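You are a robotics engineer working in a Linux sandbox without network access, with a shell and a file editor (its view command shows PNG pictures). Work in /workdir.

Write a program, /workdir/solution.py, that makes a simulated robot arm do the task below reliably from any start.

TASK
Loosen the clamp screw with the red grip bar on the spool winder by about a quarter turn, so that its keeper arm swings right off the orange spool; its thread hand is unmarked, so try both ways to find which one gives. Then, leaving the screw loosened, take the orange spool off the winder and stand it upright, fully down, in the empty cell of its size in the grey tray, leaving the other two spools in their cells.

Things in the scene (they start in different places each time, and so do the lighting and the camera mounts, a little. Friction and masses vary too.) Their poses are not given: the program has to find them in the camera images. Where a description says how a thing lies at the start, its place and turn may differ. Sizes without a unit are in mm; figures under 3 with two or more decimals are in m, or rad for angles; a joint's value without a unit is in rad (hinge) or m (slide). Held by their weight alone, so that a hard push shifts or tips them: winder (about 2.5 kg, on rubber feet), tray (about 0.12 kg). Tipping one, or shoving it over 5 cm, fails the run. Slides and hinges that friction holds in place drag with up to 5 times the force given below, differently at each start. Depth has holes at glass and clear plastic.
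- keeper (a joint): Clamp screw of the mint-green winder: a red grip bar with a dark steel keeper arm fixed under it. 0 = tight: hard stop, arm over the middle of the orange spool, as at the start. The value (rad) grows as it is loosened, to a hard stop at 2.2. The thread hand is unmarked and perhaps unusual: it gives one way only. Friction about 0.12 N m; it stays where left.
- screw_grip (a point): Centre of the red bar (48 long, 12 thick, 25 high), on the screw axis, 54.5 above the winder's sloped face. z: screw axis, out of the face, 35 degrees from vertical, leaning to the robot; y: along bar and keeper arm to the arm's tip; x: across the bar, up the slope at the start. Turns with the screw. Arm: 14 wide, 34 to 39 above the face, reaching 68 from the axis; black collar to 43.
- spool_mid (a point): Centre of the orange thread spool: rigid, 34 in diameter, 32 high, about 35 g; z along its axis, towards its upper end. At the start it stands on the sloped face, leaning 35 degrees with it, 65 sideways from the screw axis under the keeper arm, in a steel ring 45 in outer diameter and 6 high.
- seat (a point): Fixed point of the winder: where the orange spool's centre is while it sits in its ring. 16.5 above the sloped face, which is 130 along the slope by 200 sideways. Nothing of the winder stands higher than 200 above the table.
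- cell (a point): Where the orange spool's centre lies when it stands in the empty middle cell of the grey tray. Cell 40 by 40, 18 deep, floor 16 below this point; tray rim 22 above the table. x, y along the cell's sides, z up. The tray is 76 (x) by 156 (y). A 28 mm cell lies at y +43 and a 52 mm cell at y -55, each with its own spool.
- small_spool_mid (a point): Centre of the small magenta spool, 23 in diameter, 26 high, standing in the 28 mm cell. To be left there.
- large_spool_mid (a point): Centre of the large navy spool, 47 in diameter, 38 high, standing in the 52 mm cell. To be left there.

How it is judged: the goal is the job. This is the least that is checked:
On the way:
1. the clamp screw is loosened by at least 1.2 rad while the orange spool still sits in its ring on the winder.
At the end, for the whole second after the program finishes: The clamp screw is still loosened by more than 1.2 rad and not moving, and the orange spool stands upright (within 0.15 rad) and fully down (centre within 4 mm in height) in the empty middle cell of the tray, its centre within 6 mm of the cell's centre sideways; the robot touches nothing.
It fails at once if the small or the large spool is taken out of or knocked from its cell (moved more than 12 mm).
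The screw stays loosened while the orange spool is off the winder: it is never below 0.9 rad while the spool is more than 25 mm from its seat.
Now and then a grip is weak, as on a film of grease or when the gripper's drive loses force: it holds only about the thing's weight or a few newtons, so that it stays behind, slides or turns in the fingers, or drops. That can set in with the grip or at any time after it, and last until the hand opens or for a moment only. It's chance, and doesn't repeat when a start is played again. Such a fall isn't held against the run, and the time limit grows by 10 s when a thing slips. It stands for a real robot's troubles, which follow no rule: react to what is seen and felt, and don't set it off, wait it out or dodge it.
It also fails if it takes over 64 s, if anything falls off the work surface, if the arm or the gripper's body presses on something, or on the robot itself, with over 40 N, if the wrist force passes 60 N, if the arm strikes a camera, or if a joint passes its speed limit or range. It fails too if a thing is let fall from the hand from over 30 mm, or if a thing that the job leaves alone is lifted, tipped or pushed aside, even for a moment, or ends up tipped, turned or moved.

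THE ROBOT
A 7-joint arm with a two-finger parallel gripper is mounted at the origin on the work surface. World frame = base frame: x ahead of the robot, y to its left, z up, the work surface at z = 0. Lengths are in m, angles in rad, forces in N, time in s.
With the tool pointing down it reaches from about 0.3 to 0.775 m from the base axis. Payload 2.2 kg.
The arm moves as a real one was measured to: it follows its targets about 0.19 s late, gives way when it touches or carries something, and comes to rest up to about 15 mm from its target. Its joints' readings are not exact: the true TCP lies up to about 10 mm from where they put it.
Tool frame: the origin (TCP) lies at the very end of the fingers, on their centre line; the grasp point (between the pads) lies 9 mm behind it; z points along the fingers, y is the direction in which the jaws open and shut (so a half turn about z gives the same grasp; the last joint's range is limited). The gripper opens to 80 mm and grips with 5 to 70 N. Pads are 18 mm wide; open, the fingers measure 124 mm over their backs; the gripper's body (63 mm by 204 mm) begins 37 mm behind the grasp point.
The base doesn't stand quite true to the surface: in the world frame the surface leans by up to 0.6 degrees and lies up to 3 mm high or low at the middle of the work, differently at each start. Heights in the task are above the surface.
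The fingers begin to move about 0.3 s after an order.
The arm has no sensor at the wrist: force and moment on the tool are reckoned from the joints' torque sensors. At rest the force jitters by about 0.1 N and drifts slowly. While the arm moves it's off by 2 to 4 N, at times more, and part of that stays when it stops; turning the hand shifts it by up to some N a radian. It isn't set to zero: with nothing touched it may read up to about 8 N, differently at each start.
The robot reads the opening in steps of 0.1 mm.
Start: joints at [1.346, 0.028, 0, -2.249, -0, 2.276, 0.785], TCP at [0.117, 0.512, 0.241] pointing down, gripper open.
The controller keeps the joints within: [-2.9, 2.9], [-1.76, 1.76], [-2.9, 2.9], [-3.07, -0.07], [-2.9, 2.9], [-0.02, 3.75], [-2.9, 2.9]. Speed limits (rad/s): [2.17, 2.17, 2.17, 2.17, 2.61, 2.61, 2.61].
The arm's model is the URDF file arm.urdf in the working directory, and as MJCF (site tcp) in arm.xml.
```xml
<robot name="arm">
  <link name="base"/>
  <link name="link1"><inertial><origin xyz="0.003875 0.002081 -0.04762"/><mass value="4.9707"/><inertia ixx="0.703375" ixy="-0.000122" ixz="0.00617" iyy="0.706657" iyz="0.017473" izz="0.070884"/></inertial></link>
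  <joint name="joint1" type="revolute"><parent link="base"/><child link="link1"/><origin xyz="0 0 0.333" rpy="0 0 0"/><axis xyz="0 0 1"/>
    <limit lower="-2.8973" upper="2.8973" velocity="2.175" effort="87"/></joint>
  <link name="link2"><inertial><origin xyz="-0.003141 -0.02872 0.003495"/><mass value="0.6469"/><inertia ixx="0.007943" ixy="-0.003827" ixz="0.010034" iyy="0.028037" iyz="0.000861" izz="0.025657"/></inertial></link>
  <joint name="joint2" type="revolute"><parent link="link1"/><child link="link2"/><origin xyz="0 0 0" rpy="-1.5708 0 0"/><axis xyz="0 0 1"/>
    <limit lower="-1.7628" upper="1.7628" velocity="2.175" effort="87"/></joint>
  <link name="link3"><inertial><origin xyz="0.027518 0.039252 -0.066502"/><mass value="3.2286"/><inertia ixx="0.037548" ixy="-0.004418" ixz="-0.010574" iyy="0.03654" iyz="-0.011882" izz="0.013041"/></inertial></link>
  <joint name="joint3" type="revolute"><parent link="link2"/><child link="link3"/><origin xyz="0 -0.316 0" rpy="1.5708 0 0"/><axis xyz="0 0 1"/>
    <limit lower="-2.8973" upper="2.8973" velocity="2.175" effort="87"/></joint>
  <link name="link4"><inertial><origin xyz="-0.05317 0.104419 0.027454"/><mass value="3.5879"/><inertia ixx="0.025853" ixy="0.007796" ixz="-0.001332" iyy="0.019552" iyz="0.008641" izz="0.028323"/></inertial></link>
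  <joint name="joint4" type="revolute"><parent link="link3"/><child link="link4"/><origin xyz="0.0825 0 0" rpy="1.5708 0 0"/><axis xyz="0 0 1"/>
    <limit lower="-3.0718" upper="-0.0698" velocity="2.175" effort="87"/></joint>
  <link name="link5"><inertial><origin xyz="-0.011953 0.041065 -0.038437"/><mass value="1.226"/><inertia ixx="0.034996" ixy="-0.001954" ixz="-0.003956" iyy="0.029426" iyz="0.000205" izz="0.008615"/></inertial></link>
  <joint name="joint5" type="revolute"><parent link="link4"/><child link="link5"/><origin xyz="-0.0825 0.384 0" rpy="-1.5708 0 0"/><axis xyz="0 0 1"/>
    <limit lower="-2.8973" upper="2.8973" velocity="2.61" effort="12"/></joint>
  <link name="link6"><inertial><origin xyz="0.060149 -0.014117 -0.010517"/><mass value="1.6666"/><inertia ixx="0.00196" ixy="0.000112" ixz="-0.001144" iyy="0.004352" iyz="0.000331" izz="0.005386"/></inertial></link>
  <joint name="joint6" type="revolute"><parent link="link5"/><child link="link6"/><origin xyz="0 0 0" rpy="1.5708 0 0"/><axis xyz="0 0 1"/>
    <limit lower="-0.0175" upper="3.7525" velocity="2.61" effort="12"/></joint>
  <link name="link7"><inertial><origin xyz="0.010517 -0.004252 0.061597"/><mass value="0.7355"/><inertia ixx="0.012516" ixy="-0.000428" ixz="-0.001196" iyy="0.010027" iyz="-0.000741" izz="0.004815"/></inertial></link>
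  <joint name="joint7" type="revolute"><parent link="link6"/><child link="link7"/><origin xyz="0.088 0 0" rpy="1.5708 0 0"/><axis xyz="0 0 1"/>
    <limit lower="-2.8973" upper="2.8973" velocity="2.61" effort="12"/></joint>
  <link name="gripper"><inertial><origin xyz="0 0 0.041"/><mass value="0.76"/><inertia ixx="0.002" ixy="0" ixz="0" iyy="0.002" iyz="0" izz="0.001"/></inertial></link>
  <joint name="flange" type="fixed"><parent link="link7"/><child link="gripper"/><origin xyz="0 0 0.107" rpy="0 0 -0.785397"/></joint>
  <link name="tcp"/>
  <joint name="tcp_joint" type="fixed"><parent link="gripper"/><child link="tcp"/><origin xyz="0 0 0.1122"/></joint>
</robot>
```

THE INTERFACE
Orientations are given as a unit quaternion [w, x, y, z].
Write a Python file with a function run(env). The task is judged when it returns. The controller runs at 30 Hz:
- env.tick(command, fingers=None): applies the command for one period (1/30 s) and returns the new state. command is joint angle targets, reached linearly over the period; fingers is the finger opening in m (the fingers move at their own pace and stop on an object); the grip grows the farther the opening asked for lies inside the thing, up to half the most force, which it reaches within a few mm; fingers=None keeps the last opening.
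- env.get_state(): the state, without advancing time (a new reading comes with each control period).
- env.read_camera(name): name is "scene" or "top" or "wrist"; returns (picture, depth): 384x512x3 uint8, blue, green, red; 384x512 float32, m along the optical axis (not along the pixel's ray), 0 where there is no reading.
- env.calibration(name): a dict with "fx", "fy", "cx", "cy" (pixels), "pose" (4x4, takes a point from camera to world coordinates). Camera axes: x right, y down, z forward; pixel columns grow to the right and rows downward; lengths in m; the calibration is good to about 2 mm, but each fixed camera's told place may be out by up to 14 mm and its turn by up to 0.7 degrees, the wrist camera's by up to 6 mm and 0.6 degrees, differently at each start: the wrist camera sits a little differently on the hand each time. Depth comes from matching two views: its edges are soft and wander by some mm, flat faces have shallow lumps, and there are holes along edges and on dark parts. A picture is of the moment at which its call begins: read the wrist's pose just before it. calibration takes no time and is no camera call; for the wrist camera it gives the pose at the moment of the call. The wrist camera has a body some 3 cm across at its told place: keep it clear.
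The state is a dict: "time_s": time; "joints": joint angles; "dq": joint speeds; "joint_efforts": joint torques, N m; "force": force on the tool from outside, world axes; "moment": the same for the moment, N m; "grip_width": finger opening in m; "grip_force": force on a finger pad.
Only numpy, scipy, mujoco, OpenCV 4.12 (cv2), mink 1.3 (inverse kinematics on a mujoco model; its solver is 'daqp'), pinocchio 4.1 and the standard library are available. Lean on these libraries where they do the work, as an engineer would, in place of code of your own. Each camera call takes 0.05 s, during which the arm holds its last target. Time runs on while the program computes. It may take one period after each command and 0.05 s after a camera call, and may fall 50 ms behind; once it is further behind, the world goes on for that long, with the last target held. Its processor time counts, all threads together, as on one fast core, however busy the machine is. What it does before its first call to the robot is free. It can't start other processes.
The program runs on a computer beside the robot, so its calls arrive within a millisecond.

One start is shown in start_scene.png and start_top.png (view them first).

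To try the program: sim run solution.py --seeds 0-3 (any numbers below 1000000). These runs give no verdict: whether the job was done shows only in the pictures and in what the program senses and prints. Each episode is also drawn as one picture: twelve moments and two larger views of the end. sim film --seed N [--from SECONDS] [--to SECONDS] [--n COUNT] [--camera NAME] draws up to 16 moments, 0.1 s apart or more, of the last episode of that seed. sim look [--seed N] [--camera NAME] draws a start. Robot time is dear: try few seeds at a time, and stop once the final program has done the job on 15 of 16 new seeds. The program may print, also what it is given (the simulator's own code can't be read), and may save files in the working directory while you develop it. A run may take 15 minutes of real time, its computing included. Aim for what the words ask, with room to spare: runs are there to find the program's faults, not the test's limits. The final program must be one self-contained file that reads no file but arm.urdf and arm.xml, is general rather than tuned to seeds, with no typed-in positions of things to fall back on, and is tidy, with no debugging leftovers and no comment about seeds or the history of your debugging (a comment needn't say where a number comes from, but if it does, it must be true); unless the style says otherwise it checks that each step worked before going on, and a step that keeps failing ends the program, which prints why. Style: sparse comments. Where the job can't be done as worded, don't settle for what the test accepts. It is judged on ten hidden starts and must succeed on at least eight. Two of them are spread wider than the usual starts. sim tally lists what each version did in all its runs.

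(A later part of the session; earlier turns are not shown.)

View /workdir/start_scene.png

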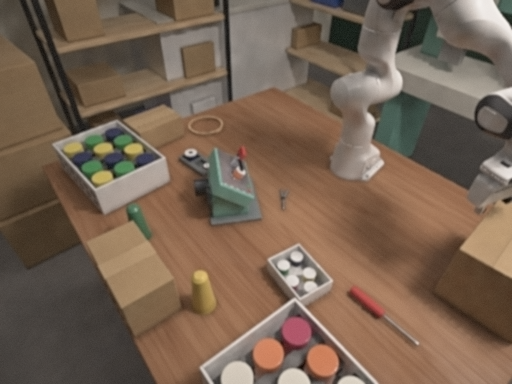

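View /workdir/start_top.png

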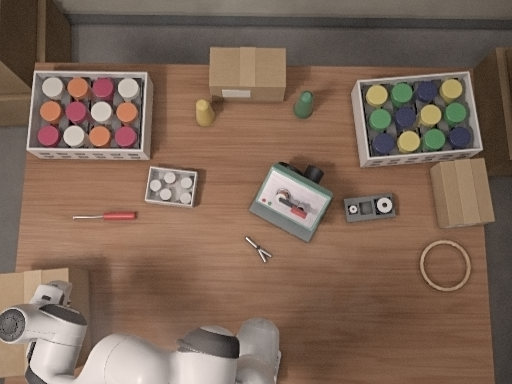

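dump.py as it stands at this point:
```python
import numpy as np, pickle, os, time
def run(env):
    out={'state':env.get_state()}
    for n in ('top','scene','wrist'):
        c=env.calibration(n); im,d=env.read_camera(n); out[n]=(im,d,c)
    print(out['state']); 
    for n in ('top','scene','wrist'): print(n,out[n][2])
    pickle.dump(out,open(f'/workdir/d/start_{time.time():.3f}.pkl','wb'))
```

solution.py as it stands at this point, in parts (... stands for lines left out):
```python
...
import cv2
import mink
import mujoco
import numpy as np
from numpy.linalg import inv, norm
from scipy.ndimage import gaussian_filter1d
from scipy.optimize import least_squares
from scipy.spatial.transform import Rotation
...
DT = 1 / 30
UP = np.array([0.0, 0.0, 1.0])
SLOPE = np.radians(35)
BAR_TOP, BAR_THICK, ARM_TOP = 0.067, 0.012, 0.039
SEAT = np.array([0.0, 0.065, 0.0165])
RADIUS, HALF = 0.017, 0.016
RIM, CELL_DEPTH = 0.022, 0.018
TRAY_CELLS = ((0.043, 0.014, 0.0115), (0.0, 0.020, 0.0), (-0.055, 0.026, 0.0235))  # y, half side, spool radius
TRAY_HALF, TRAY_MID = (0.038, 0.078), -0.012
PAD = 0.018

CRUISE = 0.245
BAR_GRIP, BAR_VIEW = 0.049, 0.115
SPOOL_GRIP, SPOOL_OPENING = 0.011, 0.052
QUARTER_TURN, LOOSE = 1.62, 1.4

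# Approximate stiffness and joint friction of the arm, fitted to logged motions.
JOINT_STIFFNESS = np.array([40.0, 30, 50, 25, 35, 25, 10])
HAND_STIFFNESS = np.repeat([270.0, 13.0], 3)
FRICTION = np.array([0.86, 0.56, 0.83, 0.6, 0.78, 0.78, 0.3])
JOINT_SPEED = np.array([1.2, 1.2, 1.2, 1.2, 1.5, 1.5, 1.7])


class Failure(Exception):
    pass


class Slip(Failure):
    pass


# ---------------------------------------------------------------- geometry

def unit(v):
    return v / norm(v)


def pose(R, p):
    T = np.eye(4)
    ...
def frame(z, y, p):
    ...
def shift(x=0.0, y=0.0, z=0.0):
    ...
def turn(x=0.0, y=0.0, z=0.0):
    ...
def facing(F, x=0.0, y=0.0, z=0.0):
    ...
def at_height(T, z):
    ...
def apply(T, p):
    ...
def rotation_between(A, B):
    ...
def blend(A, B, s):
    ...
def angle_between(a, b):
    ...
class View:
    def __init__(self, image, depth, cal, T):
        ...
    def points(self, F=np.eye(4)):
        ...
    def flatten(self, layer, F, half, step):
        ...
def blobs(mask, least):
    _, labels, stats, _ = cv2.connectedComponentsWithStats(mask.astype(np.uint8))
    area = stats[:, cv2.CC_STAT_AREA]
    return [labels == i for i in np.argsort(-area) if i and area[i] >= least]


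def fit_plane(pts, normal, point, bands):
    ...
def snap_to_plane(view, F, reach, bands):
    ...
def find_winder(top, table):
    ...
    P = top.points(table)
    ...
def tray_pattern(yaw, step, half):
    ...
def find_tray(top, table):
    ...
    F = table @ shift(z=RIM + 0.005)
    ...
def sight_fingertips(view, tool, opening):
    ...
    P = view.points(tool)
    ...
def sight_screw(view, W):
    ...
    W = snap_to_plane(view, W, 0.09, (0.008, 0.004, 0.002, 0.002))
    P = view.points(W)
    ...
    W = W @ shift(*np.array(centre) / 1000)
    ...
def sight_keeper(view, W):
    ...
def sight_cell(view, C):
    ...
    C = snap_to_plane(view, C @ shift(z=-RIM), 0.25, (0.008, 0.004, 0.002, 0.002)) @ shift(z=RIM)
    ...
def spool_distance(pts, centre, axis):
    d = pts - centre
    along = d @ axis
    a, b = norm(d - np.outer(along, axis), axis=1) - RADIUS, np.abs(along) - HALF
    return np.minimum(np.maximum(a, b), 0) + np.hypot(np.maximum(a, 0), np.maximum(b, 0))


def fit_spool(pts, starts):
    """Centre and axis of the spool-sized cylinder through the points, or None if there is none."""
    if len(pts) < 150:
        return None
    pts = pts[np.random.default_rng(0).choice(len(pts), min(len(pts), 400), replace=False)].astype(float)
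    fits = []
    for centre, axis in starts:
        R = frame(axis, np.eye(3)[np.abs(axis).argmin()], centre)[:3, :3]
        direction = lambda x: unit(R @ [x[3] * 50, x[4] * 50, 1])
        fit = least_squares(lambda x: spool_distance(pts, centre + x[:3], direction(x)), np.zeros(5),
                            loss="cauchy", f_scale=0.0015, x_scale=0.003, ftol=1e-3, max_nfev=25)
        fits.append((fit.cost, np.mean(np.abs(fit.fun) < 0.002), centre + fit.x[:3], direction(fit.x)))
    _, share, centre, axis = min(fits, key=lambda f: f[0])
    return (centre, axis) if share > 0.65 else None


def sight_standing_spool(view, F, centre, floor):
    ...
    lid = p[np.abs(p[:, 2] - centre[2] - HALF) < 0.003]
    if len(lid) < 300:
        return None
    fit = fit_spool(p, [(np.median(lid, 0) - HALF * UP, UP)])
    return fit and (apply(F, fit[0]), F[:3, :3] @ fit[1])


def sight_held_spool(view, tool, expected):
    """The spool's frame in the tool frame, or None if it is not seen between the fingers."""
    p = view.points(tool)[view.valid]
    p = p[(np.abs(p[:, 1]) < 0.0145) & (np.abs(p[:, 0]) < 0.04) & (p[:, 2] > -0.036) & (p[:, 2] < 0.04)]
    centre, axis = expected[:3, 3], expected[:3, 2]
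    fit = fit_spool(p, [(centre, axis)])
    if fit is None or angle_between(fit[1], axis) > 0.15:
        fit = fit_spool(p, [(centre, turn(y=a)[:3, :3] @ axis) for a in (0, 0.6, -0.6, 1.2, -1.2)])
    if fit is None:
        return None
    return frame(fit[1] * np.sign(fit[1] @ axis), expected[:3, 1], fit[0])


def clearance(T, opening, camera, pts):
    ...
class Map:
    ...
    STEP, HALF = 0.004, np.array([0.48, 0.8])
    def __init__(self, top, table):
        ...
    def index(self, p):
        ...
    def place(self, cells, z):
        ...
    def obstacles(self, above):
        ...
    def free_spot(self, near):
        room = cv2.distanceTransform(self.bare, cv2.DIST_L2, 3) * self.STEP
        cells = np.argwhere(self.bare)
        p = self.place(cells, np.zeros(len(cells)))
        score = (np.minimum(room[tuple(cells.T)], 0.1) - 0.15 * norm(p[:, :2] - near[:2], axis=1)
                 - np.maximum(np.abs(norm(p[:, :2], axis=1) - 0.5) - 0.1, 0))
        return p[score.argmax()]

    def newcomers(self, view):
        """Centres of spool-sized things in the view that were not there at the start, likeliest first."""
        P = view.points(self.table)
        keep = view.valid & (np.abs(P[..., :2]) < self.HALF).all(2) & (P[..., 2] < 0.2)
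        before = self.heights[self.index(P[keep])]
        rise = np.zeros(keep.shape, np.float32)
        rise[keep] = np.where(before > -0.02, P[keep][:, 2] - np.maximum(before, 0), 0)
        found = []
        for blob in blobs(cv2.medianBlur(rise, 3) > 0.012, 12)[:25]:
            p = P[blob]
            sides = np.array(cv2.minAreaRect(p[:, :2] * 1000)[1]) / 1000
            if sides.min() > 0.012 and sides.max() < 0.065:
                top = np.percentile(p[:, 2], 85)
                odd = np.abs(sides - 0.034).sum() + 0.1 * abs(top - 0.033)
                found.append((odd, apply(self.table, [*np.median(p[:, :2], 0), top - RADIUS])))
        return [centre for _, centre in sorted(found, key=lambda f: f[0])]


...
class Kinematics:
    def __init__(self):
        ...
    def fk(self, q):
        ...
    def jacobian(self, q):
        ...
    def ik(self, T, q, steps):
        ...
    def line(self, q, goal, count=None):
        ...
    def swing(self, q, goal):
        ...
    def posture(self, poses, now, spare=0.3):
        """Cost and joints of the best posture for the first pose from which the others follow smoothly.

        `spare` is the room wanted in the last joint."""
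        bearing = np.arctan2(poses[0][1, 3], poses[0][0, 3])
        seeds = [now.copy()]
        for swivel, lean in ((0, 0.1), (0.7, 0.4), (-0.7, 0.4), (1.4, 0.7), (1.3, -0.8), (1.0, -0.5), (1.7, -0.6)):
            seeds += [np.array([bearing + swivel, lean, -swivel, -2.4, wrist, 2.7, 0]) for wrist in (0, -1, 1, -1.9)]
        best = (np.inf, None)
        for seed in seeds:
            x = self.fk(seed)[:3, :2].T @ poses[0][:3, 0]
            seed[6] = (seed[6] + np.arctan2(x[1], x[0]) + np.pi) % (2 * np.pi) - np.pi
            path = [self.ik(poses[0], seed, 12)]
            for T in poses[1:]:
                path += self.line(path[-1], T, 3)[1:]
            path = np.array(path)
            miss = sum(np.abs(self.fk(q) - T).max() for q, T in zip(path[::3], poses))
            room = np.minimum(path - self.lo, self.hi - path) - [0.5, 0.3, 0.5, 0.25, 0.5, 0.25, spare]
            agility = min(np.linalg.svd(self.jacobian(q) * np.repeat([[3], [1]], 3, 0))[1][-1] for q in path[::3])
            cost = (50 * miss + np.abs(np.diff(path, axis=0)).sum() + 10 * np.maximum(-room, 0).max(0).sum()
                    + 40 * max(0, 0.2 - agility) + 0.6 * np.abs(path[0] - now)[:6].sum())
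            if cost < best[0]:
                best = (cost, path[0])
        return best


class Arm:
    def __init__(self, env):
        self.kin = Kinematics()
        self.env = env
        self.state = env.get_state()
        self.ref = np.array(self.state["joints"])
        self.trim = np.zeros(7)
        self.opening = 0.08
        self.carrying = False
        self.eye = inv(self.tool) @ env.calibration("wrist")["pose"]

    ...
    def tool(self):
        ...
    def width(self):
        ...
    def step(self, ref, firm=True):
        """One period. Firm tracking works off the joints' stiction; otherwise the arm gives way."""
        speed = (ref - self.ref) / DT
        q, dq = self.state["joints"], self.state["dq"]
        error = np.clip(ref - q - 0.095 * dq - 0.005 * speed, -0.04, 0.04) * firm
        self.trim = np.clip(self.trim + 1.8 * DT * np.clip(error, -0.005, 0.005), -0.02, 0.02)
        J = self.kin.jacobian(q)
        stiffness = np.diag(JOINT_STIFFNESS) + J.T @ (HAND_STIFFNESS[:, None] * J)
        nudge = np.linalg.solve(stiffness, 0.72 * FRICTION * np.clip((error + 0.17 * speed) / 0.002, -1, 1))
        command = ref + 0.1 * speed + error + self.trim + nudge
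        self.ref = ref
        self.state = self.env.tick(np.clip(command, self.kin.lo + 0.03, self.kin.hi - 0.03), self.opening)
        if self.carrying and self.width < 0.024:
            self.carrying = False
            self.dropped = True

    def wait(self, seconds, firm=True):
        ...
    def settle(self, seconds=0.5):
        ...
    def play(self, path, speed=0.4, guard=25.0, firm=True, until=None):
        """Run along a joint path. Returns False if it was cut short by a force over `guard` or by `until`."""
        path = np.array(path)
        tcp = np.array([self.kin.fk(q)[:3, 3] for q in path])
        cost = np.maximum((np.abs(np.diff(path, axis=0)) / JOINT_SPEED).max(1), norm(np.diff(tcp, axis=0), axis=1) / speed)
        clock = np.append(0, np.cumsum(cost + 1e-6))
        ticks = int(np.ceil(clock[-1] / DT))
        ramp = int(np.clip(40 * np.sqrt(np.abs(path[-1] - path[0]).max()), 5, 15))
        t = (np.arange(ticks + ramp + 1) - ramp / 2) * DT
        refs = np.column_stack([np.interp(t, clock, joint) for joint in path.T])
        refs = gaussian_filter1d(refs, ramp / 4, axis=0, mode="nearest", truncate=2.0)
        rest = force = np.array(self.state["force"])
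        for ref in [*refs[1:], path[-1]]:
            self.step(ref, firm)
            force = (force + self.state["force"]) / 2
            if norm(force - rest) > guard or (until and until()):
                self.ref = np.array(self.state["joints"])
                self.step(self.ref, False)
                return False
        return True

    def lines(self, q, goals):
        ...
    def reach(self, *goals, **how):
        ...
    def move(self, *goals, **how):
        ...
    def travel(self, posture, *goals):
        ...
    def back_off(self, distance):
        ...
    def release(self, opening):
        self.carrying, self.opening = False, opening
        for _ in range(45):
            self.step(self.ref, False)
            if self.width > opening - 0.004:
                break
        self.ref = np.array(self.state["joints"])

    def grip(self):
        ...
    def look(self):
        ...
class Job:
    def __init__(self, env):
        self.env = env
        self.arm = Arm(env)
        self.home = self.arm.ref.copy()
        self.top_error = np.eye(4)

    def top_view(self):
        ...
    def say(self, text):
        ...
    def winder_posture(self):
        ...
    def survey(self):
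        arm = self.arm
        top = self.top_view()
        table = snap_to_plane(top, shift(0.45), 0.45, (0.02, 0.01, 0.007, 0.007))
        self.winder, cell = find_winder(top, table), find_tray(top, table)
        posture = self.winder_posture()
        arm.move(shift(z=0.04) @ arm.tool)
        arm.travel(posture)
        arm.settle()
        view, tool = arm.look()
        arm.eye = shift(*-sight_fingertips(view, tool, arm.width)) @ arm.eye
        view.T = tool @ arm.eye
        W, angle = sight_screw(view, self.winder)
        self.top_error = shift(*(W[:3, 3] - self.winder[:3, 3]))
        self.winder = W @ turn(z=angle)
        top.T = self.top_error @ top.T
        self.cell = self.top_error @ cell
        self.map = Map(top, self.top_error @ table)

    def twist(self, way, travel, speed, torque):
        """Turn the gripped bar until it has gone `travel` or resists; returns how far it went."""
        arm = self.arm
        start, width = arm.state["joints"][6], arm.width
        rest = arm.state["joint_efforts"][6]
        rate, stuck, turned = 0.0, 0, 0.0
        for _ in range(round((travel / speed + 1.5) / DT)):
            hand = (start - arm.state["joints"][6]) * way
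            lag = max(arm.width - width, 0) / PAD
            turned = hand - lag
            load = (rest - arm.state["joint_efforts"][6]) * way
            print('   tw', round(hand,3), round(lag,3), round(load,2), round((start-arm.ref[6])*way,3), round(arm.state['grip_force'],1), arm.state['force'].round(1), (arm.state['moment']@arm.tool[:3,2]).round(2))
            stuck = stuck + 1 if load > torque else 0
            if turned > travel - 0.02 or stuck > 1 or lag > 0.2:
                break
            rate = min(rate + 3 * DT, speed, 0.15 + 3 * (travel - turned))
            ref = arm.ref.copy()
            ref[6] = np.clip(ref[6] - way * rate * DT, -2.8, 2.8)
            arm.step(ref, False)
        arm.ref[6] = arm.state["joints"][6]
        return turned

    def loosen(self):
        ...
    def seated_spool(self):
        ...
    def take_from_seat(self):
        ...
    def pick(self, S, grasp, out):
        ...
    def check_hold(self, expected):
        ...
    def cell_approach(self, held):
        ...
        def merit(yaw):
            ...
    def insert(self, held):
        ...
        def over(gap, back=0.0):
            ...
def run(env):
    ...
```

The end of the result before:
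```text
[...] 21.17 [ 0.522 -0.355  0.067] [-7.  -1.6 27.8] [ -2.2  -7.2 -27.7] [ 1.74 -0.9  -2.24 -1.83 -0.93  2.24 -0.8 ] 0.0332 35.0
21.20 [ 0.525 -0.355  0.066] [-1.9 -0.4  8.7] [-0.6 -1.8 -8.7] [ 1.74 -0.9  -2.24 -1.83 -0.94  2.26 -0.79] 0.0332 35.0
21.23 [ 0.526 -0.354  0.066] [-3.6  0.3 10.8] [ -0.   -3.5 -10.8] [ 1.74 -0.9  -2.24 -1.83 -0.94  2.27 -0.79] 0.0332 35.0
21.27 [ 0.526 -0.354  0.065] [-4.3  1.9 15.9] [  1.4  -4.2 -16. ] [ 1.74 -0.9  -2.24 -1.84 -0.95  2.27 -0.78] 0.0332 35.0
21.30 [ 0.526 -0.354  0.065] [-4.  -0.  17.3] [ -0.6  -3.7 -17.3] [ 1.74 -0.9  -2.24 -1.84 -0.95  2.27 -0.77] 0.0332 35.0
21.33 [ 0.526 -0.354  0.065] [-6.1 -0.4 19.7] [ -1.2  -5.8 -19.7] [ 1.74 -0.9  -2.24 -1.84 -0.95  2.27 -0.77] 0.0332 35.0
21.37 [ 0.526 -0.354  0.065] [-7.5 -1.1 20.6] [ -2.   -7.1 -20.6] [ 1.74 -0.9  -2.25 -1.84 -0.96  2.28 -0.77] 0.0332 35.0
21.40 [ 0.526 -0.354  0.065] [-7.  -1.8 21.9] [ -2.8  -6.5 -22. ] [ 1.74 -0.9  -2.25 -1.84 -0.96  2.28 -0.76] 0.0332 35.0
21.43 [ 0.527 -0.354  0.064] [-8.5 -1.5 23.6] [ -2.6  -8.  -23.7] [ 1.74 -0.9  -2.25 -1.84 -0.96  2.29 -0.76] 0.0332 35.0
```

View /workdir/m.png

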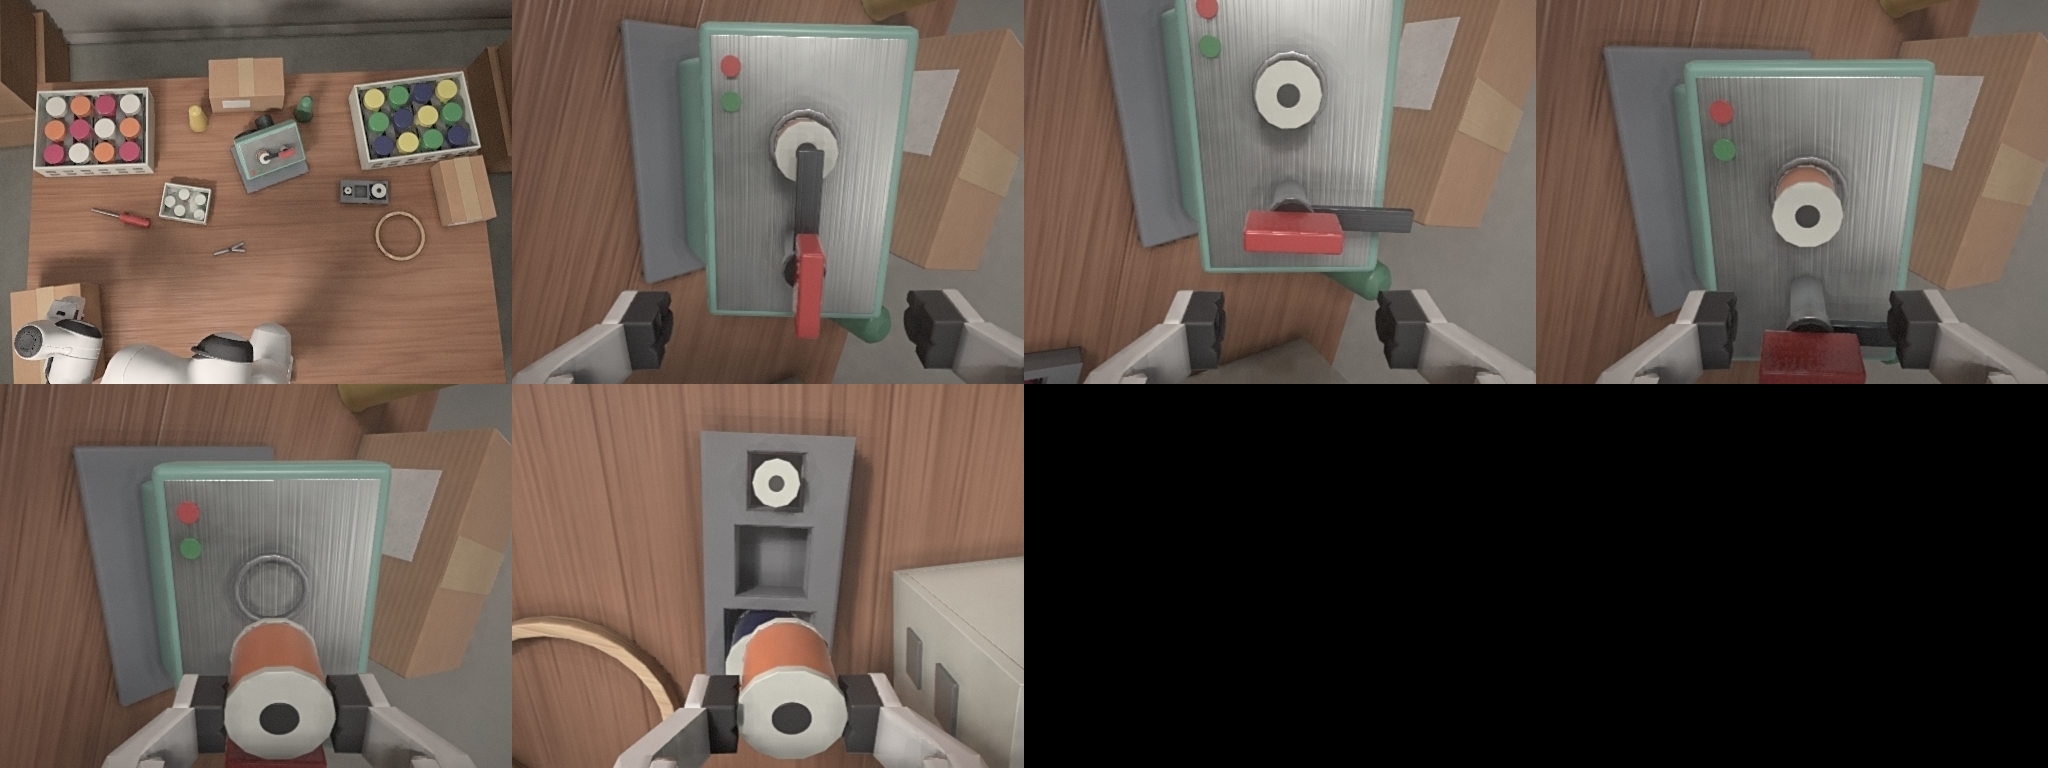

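```bash
cd /workdir; python - <<'E'
s=open('solution.py').read()
def rep(a,b,n=1):
    global s
    assert s.count(a)>=1,a
    s=s.replace(a,b)
def between(a,b,new):
    global s
    i=s.index(a);j=s.index(b,i) if b else len(s)
    s=s[:i]+new+s[j:]

rep("QUARTER_TURN, LOOSE = 1.62, 1.4\n","QUARTER_TURN, LOOSE = 1.62, 1.4\nLEAN = (-0.56, 0.8)  # hand's tilt about the jaw axis that keeps camera and body off the table\n")
rep('''class Slip(Failure):
    pass


''','')
between("def sight_held_spool","class Map",'''def sight_held_spool(view, tool, expected, floor):
    """Centre and axis of the spool in the tool frame, or None if it is not seen between the fingers."""
    p = view.points(tool)[view.valid & (view.points()[..., 2] > floor)]
    p = p[(np.abs(p[:, 1]) < 0.0145) & (np.abs(p[:, 0]) < 0.034) & (p[:, 2] > -0.036) & (p[:, 2] < 0.04)]
    centre, axis = expected
    fit = fit_spool(p, [expected], 0.85)
    if fit is None or angle_between(fit[1], axis) > 0.15:
        fit = fit_spool(p, [(centre, turn(y=a)[:3, :3] @ axis) for a in (0, 0.6, -0.6, 1.2, -1.2)], 0.6)
    return fit and (fit[0], fit[1] * (1 if fit[1][2] < 0 else -1))


def clearance(T, opening, camera, pts):
    """Least signed distance from the points to the hand as it comes in to pose T along its fingers."""
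    boxes = [((0, 0, -0.11), (0.032, 0.102, 0.064)), ((0, 0, -0.25), (0.05, 0.05, 0.12)),
             (camera - 0.03 * UP, (0.018, 0.018, 0.048))]
    for side in (-1, 1):
        boxes.append(((0, side * (opening / 2 + 0.007), -0.009), (0.009, 0.007, 0.009)))
        boxes.append(((0, side * (opening / 2 + 0.013), -0.032), (0.0105, 0.013, 0.014)))
    p = apply(inv(T), pts)
    p = p[(np.abs(p[:, :2]) < 0.15).all(1)]
    gaps = np.full(len(p), np.inf)
    for centre, half in boxes:
        d = np.abs(p - centre) - half
        gaps = np.minimum(gaps, norm(np.maximum(d, 0), axis=1) + np.minimum(d.max(1), 0))
    return np.partition(gaps, 3)[3] if len(gaps) > 3 else 1.0


def upright(yaw, lean=0.0):
    return facing(turn(z=yaw)) @ turn(y=lean)


def grasps_on(centre, axis):
    """Ways to take a loose spool, each with a penalty for the work it leaves."""
    tilt = angle_between(axis, UP)
    if tilt < 0.65:
        for yaw in np.arange(0, 2 * np.pi, np.pi / 8):
            yield 0.0, facing(frame(axis, [0, 1, 0], centre) @ turn(z=yaw), z=HALF - SPOOL_GRIP)
    if tilt > 0.3:
        heading = np.arctan2(axis[1], axis[0]) - np.pi / 2
        for flip in (0, np.pi):
            ends = (0, 1) if tilt > 1.35 else (int(flip > 0),)
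            for penalty, lean, depth in [(0.5, LEAN[end], 0.005) for end in ends] + [(1.5, 0, 0.005), (1.6, 0, 0.0)]:
                yield penalty, shift(*centre) @ upright(heading + flip, lean) @ shift(z=depth)
            if tilt > 1.35:
                yield 2.0, shift(*centre) @ upright(heading + flip + np.pi / 2) @ shift(z=-0.005)


''')
rep("def fit_spool(pts, starts):","def fit_spool(pts, starts, least_share=0.65):")
rep("if share > 0.65 else","if share > least_share else")
rep('''    def newcomers(self, view):
        """Centres of spool-sized things in the view that were not there at the start, likeliest first."""
        P = view.points(self.table)
        keep = view.valid & (np.abs(P[..., :2]) < self.HALF).all(2) & (P[..., 2] < 0.2)
        before = self.heights[self.index(P[keep])]
        rise = np.zeros(keep.shape, np.float32)
        rise[keep] = np.where(before > -0.02, P[keep][:, 2] - np.maximum(before, 0), 0)
        found = []
        for blob in blobs(cv2.medianBlur(rise, 3) > 0.012, 12)[:25]:
''','''    def rise(self, view):
        """How far each point of the view stands above what was there at the start."""
        P = view.points(self.table)
        keep = view.valid & (np.abs(P[..., :2]) < self.HALF).all(2) & (P[..., 2] < 0.2)
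        before = self.heights[self.index(P[keep])]
        rise = np.zeros(keep.shape, np.float32)
        rise[keep] = np.where(before > -0.02, P[keep][:, 2] - np.maximum(before, 0), 0)
        return rise

    def newcomers(self, view):
        """Centres of spool-sized things in the view that were not there at the start, likeliest first."""
        P = view.points(self.table)
        found = []
        for blob in blobs(cv2.medianBlur(self.rise(view), 3) > 0.012, 12)[:25]:
''')
rep('''    return [labels == i for i in np.argsort(-area) if i and area[i] >= least]''','''    return [labels == i for i in np.argsort(-area)[:30] if i and area[i] >= least]''')
rep("> 0.012, 12)[:25]:","> 0.012, 12):")
rep('''            self.carrying = False
            self.dropped = True
''','''            self.carrying, self.let_go_at = False, self.tool[:3, 3]
''')
rep("        self.carrying = False\n        self.eye","        self.carrying, self.let_go_at = False, None\n        self.eye")
between("    def play(","        path = np.array(path)\n        tcp",'''    def play(self, path, speed=0.4, guard=20.0, firm=True):
        """Run along a joint path. On a force over `guard` it stops, eases back a little and returns False."""
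''')
between("        for ref in [*refs[1:]","    def lines",'''        passed = [self.state["joints"]]
        for ref in [*refs[1:], path[-1]]:
            self.step(ref, firm)
            passed.append(self.state["joints"])
            force = (force + self.state["force"]) / 2
            if norm(force - rest) > guard:
                self.ref = np.array(self.state["joints"])
                for q in passed[:-7:-1]:
                    self.step(np.array(q), False)
                return False
        return True

''')
rep("        self.carrying, self.opening = False, opening\n","        self.carrying, self.opening, self.let_go_at = False, opening, self.tool[:3, 3]\n")
rep("        self.top_error = np.eye(4)\n","        self.top_error = np.eye(4)\n        self.winder = self.cell = self.map = self.obstacles = self.held = None\n")
rep("        self.map = Map(top, self.top_error @ table)\n","        self.map = Map(top, self.top_error @ table)\n        self.obstacles = self.map.obstacles(0.055)\n")
between("    def twist(",None,'''    def room(self, T, opening=SPOOL_OPENING, also=np.empty((0, 3))):
        return clearance(T, opening, self.arm.eye[:3, 3], np.vstack([self.obstacles, also]))

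    # The clamp screw

    def twist(self, way, travel, limit):
        """Turn the gripped bar, slowly until it gives; stops after `travel` or at the torque limit."""
        arm = self.arm
        start, width = arm.state["joints"][6], arm.width
        force_0, moment_0 = np.array(arm.state["force"]), np.array(arm.state["moment"])
        rate = load = turned = 0.0
        for _ in range(round(4 / DT)):
            pried = max(arm.width - width, 0) / PAD
            turned = (start - arm.state["joints"][6]) * way - pried
            load += 0.6 * ((arm.state["moment"] - moment_0) @ arm.tool[:3, 2] * way - load)
            moving = turned > 0.07
            if turned > travel - 0.02 or load > limit + 0.4 * moving or pried > 0.2:
                break
            rate = min(rate + 3 * DT, 0.9 if moving else 0.22, 0.15 + 3 * (travel - turned))
            push = arm.state["force"] - force_0
            give = 0.004 * DT * (push - np.clip(push, -3, 3)) * moving
            ref = arm.kin.ik(shift(*give) @ arm.kin.fk(arm.ref), arm.ref, 1)
            ref[6] = np.clip(ref[6] - way * rate * DT, -2.8, 2.8)
            arm.step(ref, False)
        arm.ref[6] = arm.state["joints"][6] if turned > 0.07 else start
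        arm.wait(0.2 if turned > 0.07 else 0.35, False)
        return turned > 0.07

    def loosen(self):
        arm, angle = self.arm, 0.0
        for attempt in range(4):
            bar = self.winder @ turn(z=angle)
            arm.opening = 0.036
            arm.move(facing(bar, z=BAR_TOP + 0.012))
            arm.settle(0.3)
            if arm.reach(facing(bar, z=BAR_GRIP), speed=0.07, guard=14):
                arm.settle(0.3)
                arm.grip()
                if abs(arm.width - BAR_THICK) < 0.004:
                    for way in (np.sign(angle),) if abs(angle) > 0.12 else (1, -1):
                        if self.twist(way, QUARTER_TURN - angle * way, 0.8 + 0.1 * attempt):
                            break
                arm.release(0.03)
            arm.opening = SPOOL_OPENING
            arm.move(arm.tool @ shift(z=-0.04), facing(self.winder, z=BAR_VIEW))
            arm.settle(0.3)
            self.winder, angle = sight_screw(arm.look()[0], self.winder)
            self.say(f"keeper arm at {angle:+.2f} rad")
            if abs(angle) > LOOSE:
                return
        raise Failure("the clamp screw does not come loose")

    # Taking the spool

    def take_from_seat(self):
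        """Returns False if the spool is not in its ring."""
        arm = self.arm
        arm.opening = SPOOL_OPENING
        arm.move(facing(self.winder, y=SEAT[1] - 0.01, z=0.085))
        arm.settle()
        view, _ = arm.look()
        self.winder = snap_to_plane(view, self.winder, 0.13, (0.006, 0.003, 0.002))
        spool = sight_standing_spool(view, self.winder, SEAT, 0.01)
        out = self.winder[:3, 2]
        if spool is None or angle_between(spool[1], out) > 0.25:
            return False
        self.pick((spool[0], out), facing(pose(self.winder[:3, :3], spool[0]), z=HALF - SPOOL_GRIP), out)
        return True

    def pick(self, spool, grasp, out):
        arm = self.arm
        opening = arm.opening
        arm.let_go_at = spool[0]
        arm.move(grasp @ shift(z=-0.03), speed=0.2)
        arm.settle(0.3)
        if not arm.reach(grasp, speed=0.06, guard=10):
            arm.back_off(0.04)
            raise Failure("the fingers met something beside the spool")
        arm.settle()
        arm.grip()
        if abs(arm.width - 2 * RADIUS) > 0.005 or arm.state["grip_force"] < 10:
            arm.release(opening)
            arm.back_off(0.05)
            raise Failure("the grip on the spool is poor")
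        here = arm.tool
        arm.carrying, self.held = True, (apply(inv(here), spool[0]), here[:3, :3].T @ spool[1])
        arm.move(shift(*out * 0.012) @ here, speed=0.06)
        arm.move(shift(*out * 0.06) @ here, speed=0.2)
        self.check_hold()

    def check_hold(self, floor=0.0):
        arm = self.arm
        arm.settle(0.3)
        view, tool = arm.look()
        if not arm.carrying:
            raise Failure("the spool slipped out of the fingers")
        held = sight_held_spool(view, tool, self.held, floor)
        if held is None:
            raise Failure("the spool is not seen in the fingers")
        self.held = held
        return view

    # Standing it in the cell

    def over_cell(self, yaw, gap):
        """Tool pose that holds the spool upright with its foot `gap` above the rim."""
        centre, axis = self.held
        return self.cell @ turn(z=yaw) @ shift(z=gap + HALF) @ inv(frame(axis * [1, 0, 1], [1, 0, 0], centre))

    def depth_in_cell(self):
        """How far the held spool can go in before the fingertips reach the rim."""
        centre, axis = self.held
        tips = -centre @ axis - PAD / 2 * abs(axis[0]) + HALF
        if angle_between(axis, -UP) > 0.3 or tips < 0.011:
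            raise Failure("the spool sits badly in the fingers")
        return min(CELL_DEPTH, tips - 0.0015)

    def insert(self):
        arm, opening = self.arm, 0.043
        depth = self.depth_in_cell()

        def merit(flip, skew):
            T = self.over_cell(flip + skew, -depth)
            return min(self.room(T, opening), 0.025) - 0.012 * skew ** 2 + 0.002 * T[1, 0]

        yaw = sum(max(((f, s) for f in (0, np.pi) for s in np.arange(-6, 7) * 0.15), key=lambda c: merit(*c)))
        lowest = self.over_cell(yaw, -depth)
        arm.travel(arm.kin.posture([at_height(lowest, CRUISE), lowest], arm.ref)[1], self.over_cell(yaw, 0.05))
        self.cell = sight_cell(self.check_hold(), self.cell)
        for _ in range(3):
            self.depth_in_cell()
            arm.move(self.over_cell(yaw, 0.035), self.over_cell(yaw, 0.007), speed=0.1, guard=12)
            self.cell = sight_cell(self.check_hold(self.cell[2, 3] + 0.004), self.cell)
            depth = self.depth_in_cell()
            arm.move(self.over_cell(yaw, 0.005))
            arm.settle()
            arm.reach(self.over_cell(yaw, -depth), speed=0.04, guard=7)
            arm.wait(0.2, False)
            if not arm.carrying or apply(inv(self.cell) @ arm.tool, self.held[0])[2] - HALF < -0.007:
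                break
            self.say("the spool caught on the rim")
            arm.move(shift(z=0.02) @ arm.tool, speed=0.1)
            self.check_hold(self.cell[2, 3] + 0.004)
        else:
            raise Failure("the spool does not go into the cell")
        arm.release(opening)
        arm.move(shift(z=0.025) @ arm.tool, speed=0.1)
        arm.move(shift(z=0.045) @ arm.kin.fk(arm.ref), speed=0.2)
        arm.settle(0.3)
        if not self.in_cell(arm.look()[0]):
            raise Failure("the spool does not stand in its cell")

    def in_cell(self, view):
        self.cell = sight_cell(view, self.cell)
        target = UP * (HALF - CELL_DEPTH)
        spool = sight_standing_spool(view, self.cell, target, 0.003)
        if spool is None:
            return False
        off = apply(inv(self.cell), spool[0]) - target
        tilt = angle_between(spool[1], self.cell[:3, 2])
        self.say(f"spool {1000 * norm(off[:2]):.1f} mm off centre, {1000 * off[2]:+.1f} mm in height, tilted {tilt:.2f} rad")
        return norm(off[:2]) < 0.006 and abs(off[2]) < 0.003 and tilt < 0.1

    # Recovery after a slip

    def go_to_best(self, poses, back):
        """Travel to `back` short of whichever of the poses the arm reaches most easily; returns that pose."""
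        arm = self.arm
        plans = [arm.kin.posture([at_height(T @ shift(z=-back), CRUISE), T], arm.ref) for T in poses]
        best = int(np.argmin([cost for cost, _ in plans]))
        arm.travel(plans[best][1], poses[best] @ shift(z=-back))
        arm.settle()
        return poses[best]

    def by_nearness(self, scored, count):
        """The best few of (score, pose), favouring poses near the hand's present turn."""
        here = self.arm.tool
        ranked = sorted(scored, key=lambda c: 0.03 * norm(rotation_between(here, c[1])) - c[0])
        return [T for score, T in ranked[:count] if score > ranked[0][0] - 0.2]

    def set_down(self):
        """Put the held spool on bare table, standing if the hand can lean far enough."""
        arm = self.arm
        spot = self.map.free_spot(arm.tool[:3, 3])

        def resting(yaw, floor):
            centre, axis = self.held
            wanted = np.arctan2(axis[0], -axis[2]) if abs(axis[1]) < 0.5 else 0.0
            lean = np.clip(wanted, *LEAN)
            if abs(wanted - lean) > 0.5:
                lean = wanted - np.sign(wanted) * np.pi / 2
            R = upright(yaw, lean)
            steep = abs(apply(R, axis)[2])
            T = shift(*(floor + UP * (HALF * steep + RADIUS * np.sqrt(max(0, 1 - steep ** 2))) - apply(R, centre))) @ R
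            return at_height(T, max(T[2, 3], floor[2] + 0.002 + PAD / 2 * abs(np.sin(lean))))

        options = [resting(yaw, spot) for yaw in np.arange(0, 2 * np.pi, np.pi / 4)]
        T = self.go_to_best(self.by_nearness([(100 * min(self.room(T), 0.02), T) for T in options], 3), 0.05)
        floor = snap_to_plane(arm.look()[0], shift(*spot), 0.15, (0.008, 0.004, 0.002))[:3, 3]
        try:
            self.check_hold(floor[2] + 0.006)
        except Failure:
            if not arm.carrying:
                return
        T = resting(np.arctan2(T[1, 1], T[0, 1]), floor)
        arm.reach(shift(z=0.015) @ T, speed=0.1, guard=10)
        arm.reach(T, speed=0.04, guard=7)
        arm.wait(0.2, False)
        arm.release(0.06)
        arm.back_off(0.05)

    def sight_loose_spool(self, view, near):
        """Centre and axis of the spool lying about `near`, and the other points around it."""
        world = view.points()
        new = self.map.rise(view) > 0.005
        P = view.points(self.cell)
        on_tray = (np.abs(P[..., 0]) < TRAY_HALF[0] + 0.01) & (np.abs(P[..., 1] - TRAY_MID) < TRAY_HALF[1] + 0.01)
        above = view.valid & (P[..., 2] > 0.003)
        for (at, side, _), top in zip(TRAY_CELLS[::2], (0.011, 0.023)):
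            above &= (np.hypot(P[..., 0], P[..., 1] - at) > side + 0.001) | (P[..., 2] > top)
        p = world[np.where(on_tray, above, new) & (norm(world - near, axis=2) < 0.04)]
        if len(p) < 150:
            return None, None
        middle = np.append(np.median(p[:, :2], 0), np.percentile(p[:, 2], 90) - RADIUS)
        p = p[norm(p - middle, axis=1) < 0.034]
        axes = [UP] + [apply(turn(z=a) @ turn(y=t), UP) for a in np.arange(4) * np.pi / 4 for t in (np.pi / 2, 0.7, -0.7)]
        spool = fit_spool(p, [(middle, axis) for axis in axes])
        if spool is None:
            return None, None
        spool = (spool[0], spool[1] * (1 if spool[1][2] > 0 else -1))
        rest = world[::3, ::3][view.valid[::3, ::3]]
        rest = rest[(norm(rest - spool[0], axis=1) < 0.15) & (apply(inv(self.arm.tool), rest)[:, 2] > 0.006)]
        return spool, rest[spool_distance(rest, *spool) > 0.004]

    def inspect(self, place):
        """Wrist view from above the place."""
        options = [shift(*place) @ upright(yaw) for yaw in np.arange(0, 2 * np.pi, np.pi / 2)]
        for height in np.arange(0.09, 0.25, 0.03):
            clear = [(0, T) for T in options if self.room(T @ shift(z=-height), 0.08) > 0.025]
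            if clear:
                self.go_to_best(self.by_nearness(clear, 1), height)
                return self.arm.look()[0]
        raise Failure("there is no room to look at the spool")

    def leads(self):
        """Places where the spool may be, best first; the arm moves aside for the last of them."""
        arm = self.arm
        last = arm.let_go_at
        here = arm.kin.fk(arm.ref)
        if last[2] < 0.05:
            yield last
        else:
            arm.move(at_height(here, max(here[2, 3], CRUISE)))
            arm.wait(0.5)
            yield from (self.map.newcomers(arm.look()[0]) + self.map.newcomers(self.top_view()))[:1]
        arm.travel(arm.kin.ik(shift(z=0.04) @ arm.kin.fk(self.home), self.home, 10))
        yield from self.map.newcomers(self.top_view())[:2]
        yield self.cell[:3, 3]

    def fetch(self):
        """Find the spool wherever it ended up and take it; returns False if it already stands in its cell."""
        arm = self.arm
        arm.opening = 0.08
        for place in self.leads():
            if not 0.25 < norm(place[:2]) < 0.8:
                continue
            view = self.inspect(place)
            if norm((place - self.cell[:3, 3])[:2]) < 0.07 and self.in_cell(view):
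                return False
            for near in self.map.newcomers(view)[:2] + [place]:
                spool, others = self.sight_loose_spool(view, near)
                if spool:
                    self.take_loose(spool, others)
                    return True
        raise Failure("the spool is nowhere to be seen")

    def take_loose(self, spool, others):
        arm = self.arm
        self.say(f"spool found at {spool[0].round(3)}, tilted {angle_between(spool[1], UP):.2f} rad")
        arm.let_go_at = spool[0]
        for opening in (SPOOL_OPENING, 0.042):
            rooms = [(self.room(T, opening, others), penalty, T) for penalty, T in grasps_on(*spool)]
            scored = [(60 * min(room, 0.006) - penalty, T) for room, penalty, T in rooms if room > 0.0005]
            if scored:
                break
        else:
            raise Failure("there is no room to grip the spool")
        arm.opening = opening
        grasp = self.go_to_best(self.by_nearness(scored, 4), 0.055)
        again, _ = self.sight_loose_spool(arm.look()[0], spool[0])
        if again is None or abs(again[1] @ spool[1]) < 0.95 or norm(again[0] - spool[0]) > 0.015:
            raise Failure("the spool has moved")
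        self.pick((again[0], spool[1]), shift(*(again[0] - spool[0])) @ grasp, UP)

    def move_spool(self):
        arm, seat = self.arm, apply(self.winder, SEAT)
        arm.let_go_at = seat
        for _ in range(7):
            try:
                if arm.carrying:
                    self.set_down()
                at_winder = norm(arm.let_go_at - seat) < 0.07 and norm(arm.tool[:3, 3] - seat) < 0.15
                if (at_winder and self.take_from_seat()) or self.fetch():
                    self.insert()
                return
            except Failure as reason:
                self.say(f"{reason}; trying again")
        raise Failure("the spool could not be brought to its cell")


def run(env):
    job = Job(env)
    try:
        job.survey()
        job.loosen()
        job.move_spool()
        job.say("done")
    except Failure as reason:
        job.say(f"stopped: {reason}")
''')
open('solution.py','w').write(s)
E
sim run dump.py --seeds 8-27 | grep -c ran
cat > t13.py <<'E'
from solution import *
import pickle,glob
np.set_printoptions(precision=3,suppress=True,linewidth=170)
for f in sorted(glob.glob('d/start*')):
    im,d,c=pickle.load(open(f,'rb'))['top'];top=View(im,d,c,c['pose'])
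    table = snap_to_plane(top, shift(0.45), 0.45, (0.02, 0.01, 0.007, 0.007));W=find_winder(top,table);C=find_tray(top,table);m=Map(top,table);ob=m.obstacles(.055)
    cam=np.array([.075,-.011,-.091]);R={}
    for fl in(0,np.pi):
        for sk in np.arange(-6,7)*.15:
            T=facing(C@turn(z=fl+sk),z=.003);r=clearance(T,.043,cam,ob);R[fl,sk]=(min(r,.025)-.012*sk**2+.002*T[1,0],r)
    b=max(R,key=R.get)
    print(W[:3,3],np.arctan2(W[1,0],W[0,0]).round(2),C[:3,3],np.arctan2(C[1,0],C[0,0]).round(2),'straight %.3f'%R[0,0][1],np.array(b),'%.3f'%R[b][1], 'bar %.3f'%min(clearance(facing(W@turn(z=a),z=.049),.036,cam,ob[norm(ob[:,:2]-W[:2,3],axis=1)>.15]) for a in np.linspace(-1.6,1.6,9)))
E
python t13.py
```

```text
20
[0.552 0.042 0.142] 0.1 [ 0.482 -0.248  0.031] -0.28 straight 0.057 [0. 0.] 0.057 bar 0.159
[ 0.631 -0.059  0.121] 0.39 [ 0.506 -0.32   0.012] 0.0 straight -0.023 [0.  0.9] 0.027 bar 0.159
[0.486 0.007 0.13 ] 0.4 [ 0.586 -0.22   0.024] -0.14 straight 0.054 [0. 0.] 0.054 bar 0.162
[ 0.539 -0.031  0.142] -0.3 [ 0.486 -0.324  0.032] 0.14 straight 0.015 [0.   0.15] 0.027 bar 0.153
[ 0.638 -0.028  0.128] 0.09 [0.426 0.236 0.021] -0.28 straight 1.000 [0. 0.] 1.000 bar 0.163
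[0.642 0.052 0.134] -0.22 [0.494 0.356 0.023] -0.14 straight 0.002 [ 0.  -0.6] 0.029 bar 0.157
[0.523 0.012 0.124] 0.18 [ 0.466 -0.272  0.016] -0.28 straight 0.031 [0. 0.] 0.031 bar 0.165
[ 0.498 -0.067  0.127] 0.07 [ 0.506 -0.356  0.019] 0.28 straight -0.001 [0.   0.45] 0.034 bar 0.147
[0.475 0.102 0.137] 0.55 [0.546 0.388 0.025] 0.0 straight -0.028 [ 0.  -0.9] -0.011 bar 0.161
[ 0.588 -0.023  0.129] 0.36 [0.45  0.416 0.02 ] 0.28 straight 0.087 [0. 0.] 0.087 bar 0.154
[ 0.504 -0.062  0.133] -0.2 [ 0.414 -0.3    0.023] 0.28 straight 0.087 [0. 0.] 0.087 bar 0.148
[0.571 0.003 0.132] -0.28 [ 0.478 -0.168  0.023] -0.28 straight 0.029 [0. 0.] 0.029 bar 0.163
[ 0.518 -0.112  0.139] 0.31 [0.566 0.248 0.029] 0.14 straight 0.046 [0. 0.] 0.046 bar 0.149
[0.652 0.009 0.139] -0.43 [ 0.598 -0.172  0.03 ] -0.28 straight 0.027 [0. 0.] 0.027 bar 0.138
[ 0.573 -0.025  0.129] 0.17 [0.426 0.308 0.027] -0.14 straight 1.000 [0. 0.] 1.000 bar 0.164
[ 0.461 -0.008  0.135] 0.15 [ 0.446 -0.368  0.033] 0.28 straight 0.023 [0.   0.15] 0.031 bar 0.155
[0.649 0.021 0.127] -0.14 [0.518 0.204 0.018] 0.0 straight 0.017 [0.   0.15] 0.031 bar 0.159
[0.479 0.055 0.119] -0.37 [0.474 0.364 0.012] 0.14 straight 0.035 [0. 0.] 0.035 bar 0.158
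[ 0.602 -0.059  0.129] 0.03 [0.49  0.204 0.025] 0.14 straight 0.099 [0. 0.] 0.099 bar 0.143
[ 0.609 -0.106  0.141] -0.0 [0.434 0.324 0.026] 0.42 straight 1.000 [0. 0.] 1.000 bar 0.157
[ 0.601 -0.183  0.137] 0.3 [0.542 0.304 0.028] 0.28 straight -0.017 [ 0.  -0.6] 0.020 bar 0.131
[ 0.615 -0.044  0.145] -0.62 [0.478 0.428 0.042] -0.28 straight 0.035 [0. 0.] 0.035 bar 0.156
[0.59  0.017 0.133] 0.22 [ 0.526 -0.308  0.027] -0.14 straight 0.007 [0.  0.3] 0.030 bar 0.156
[0.46  0.06  0.118] -0.11 [ 0.478 -0.304  0.004] -0.28 straight 0.009 [0.  0.6] 0.025 bar 0.159
[ 0.536 -0.089  0.12 ] -0.27 [0.43  0.368 0.013] -0.28 straight 0.061 [0. 0.] 0.061 bar 0.169
[ 0.635 -0.186  0.119] -0.12 [ 0.486 -0.372  0.015] 0.28 straight -0.007 [0.  0.6] 0.029 bar 0.131
[ 0.524 -0.028  0.138] -0.46 [ 0.43  -0.36   0.032] -0.14 straight 1.000 [0. 0.] 1.000 bar 0.165
```

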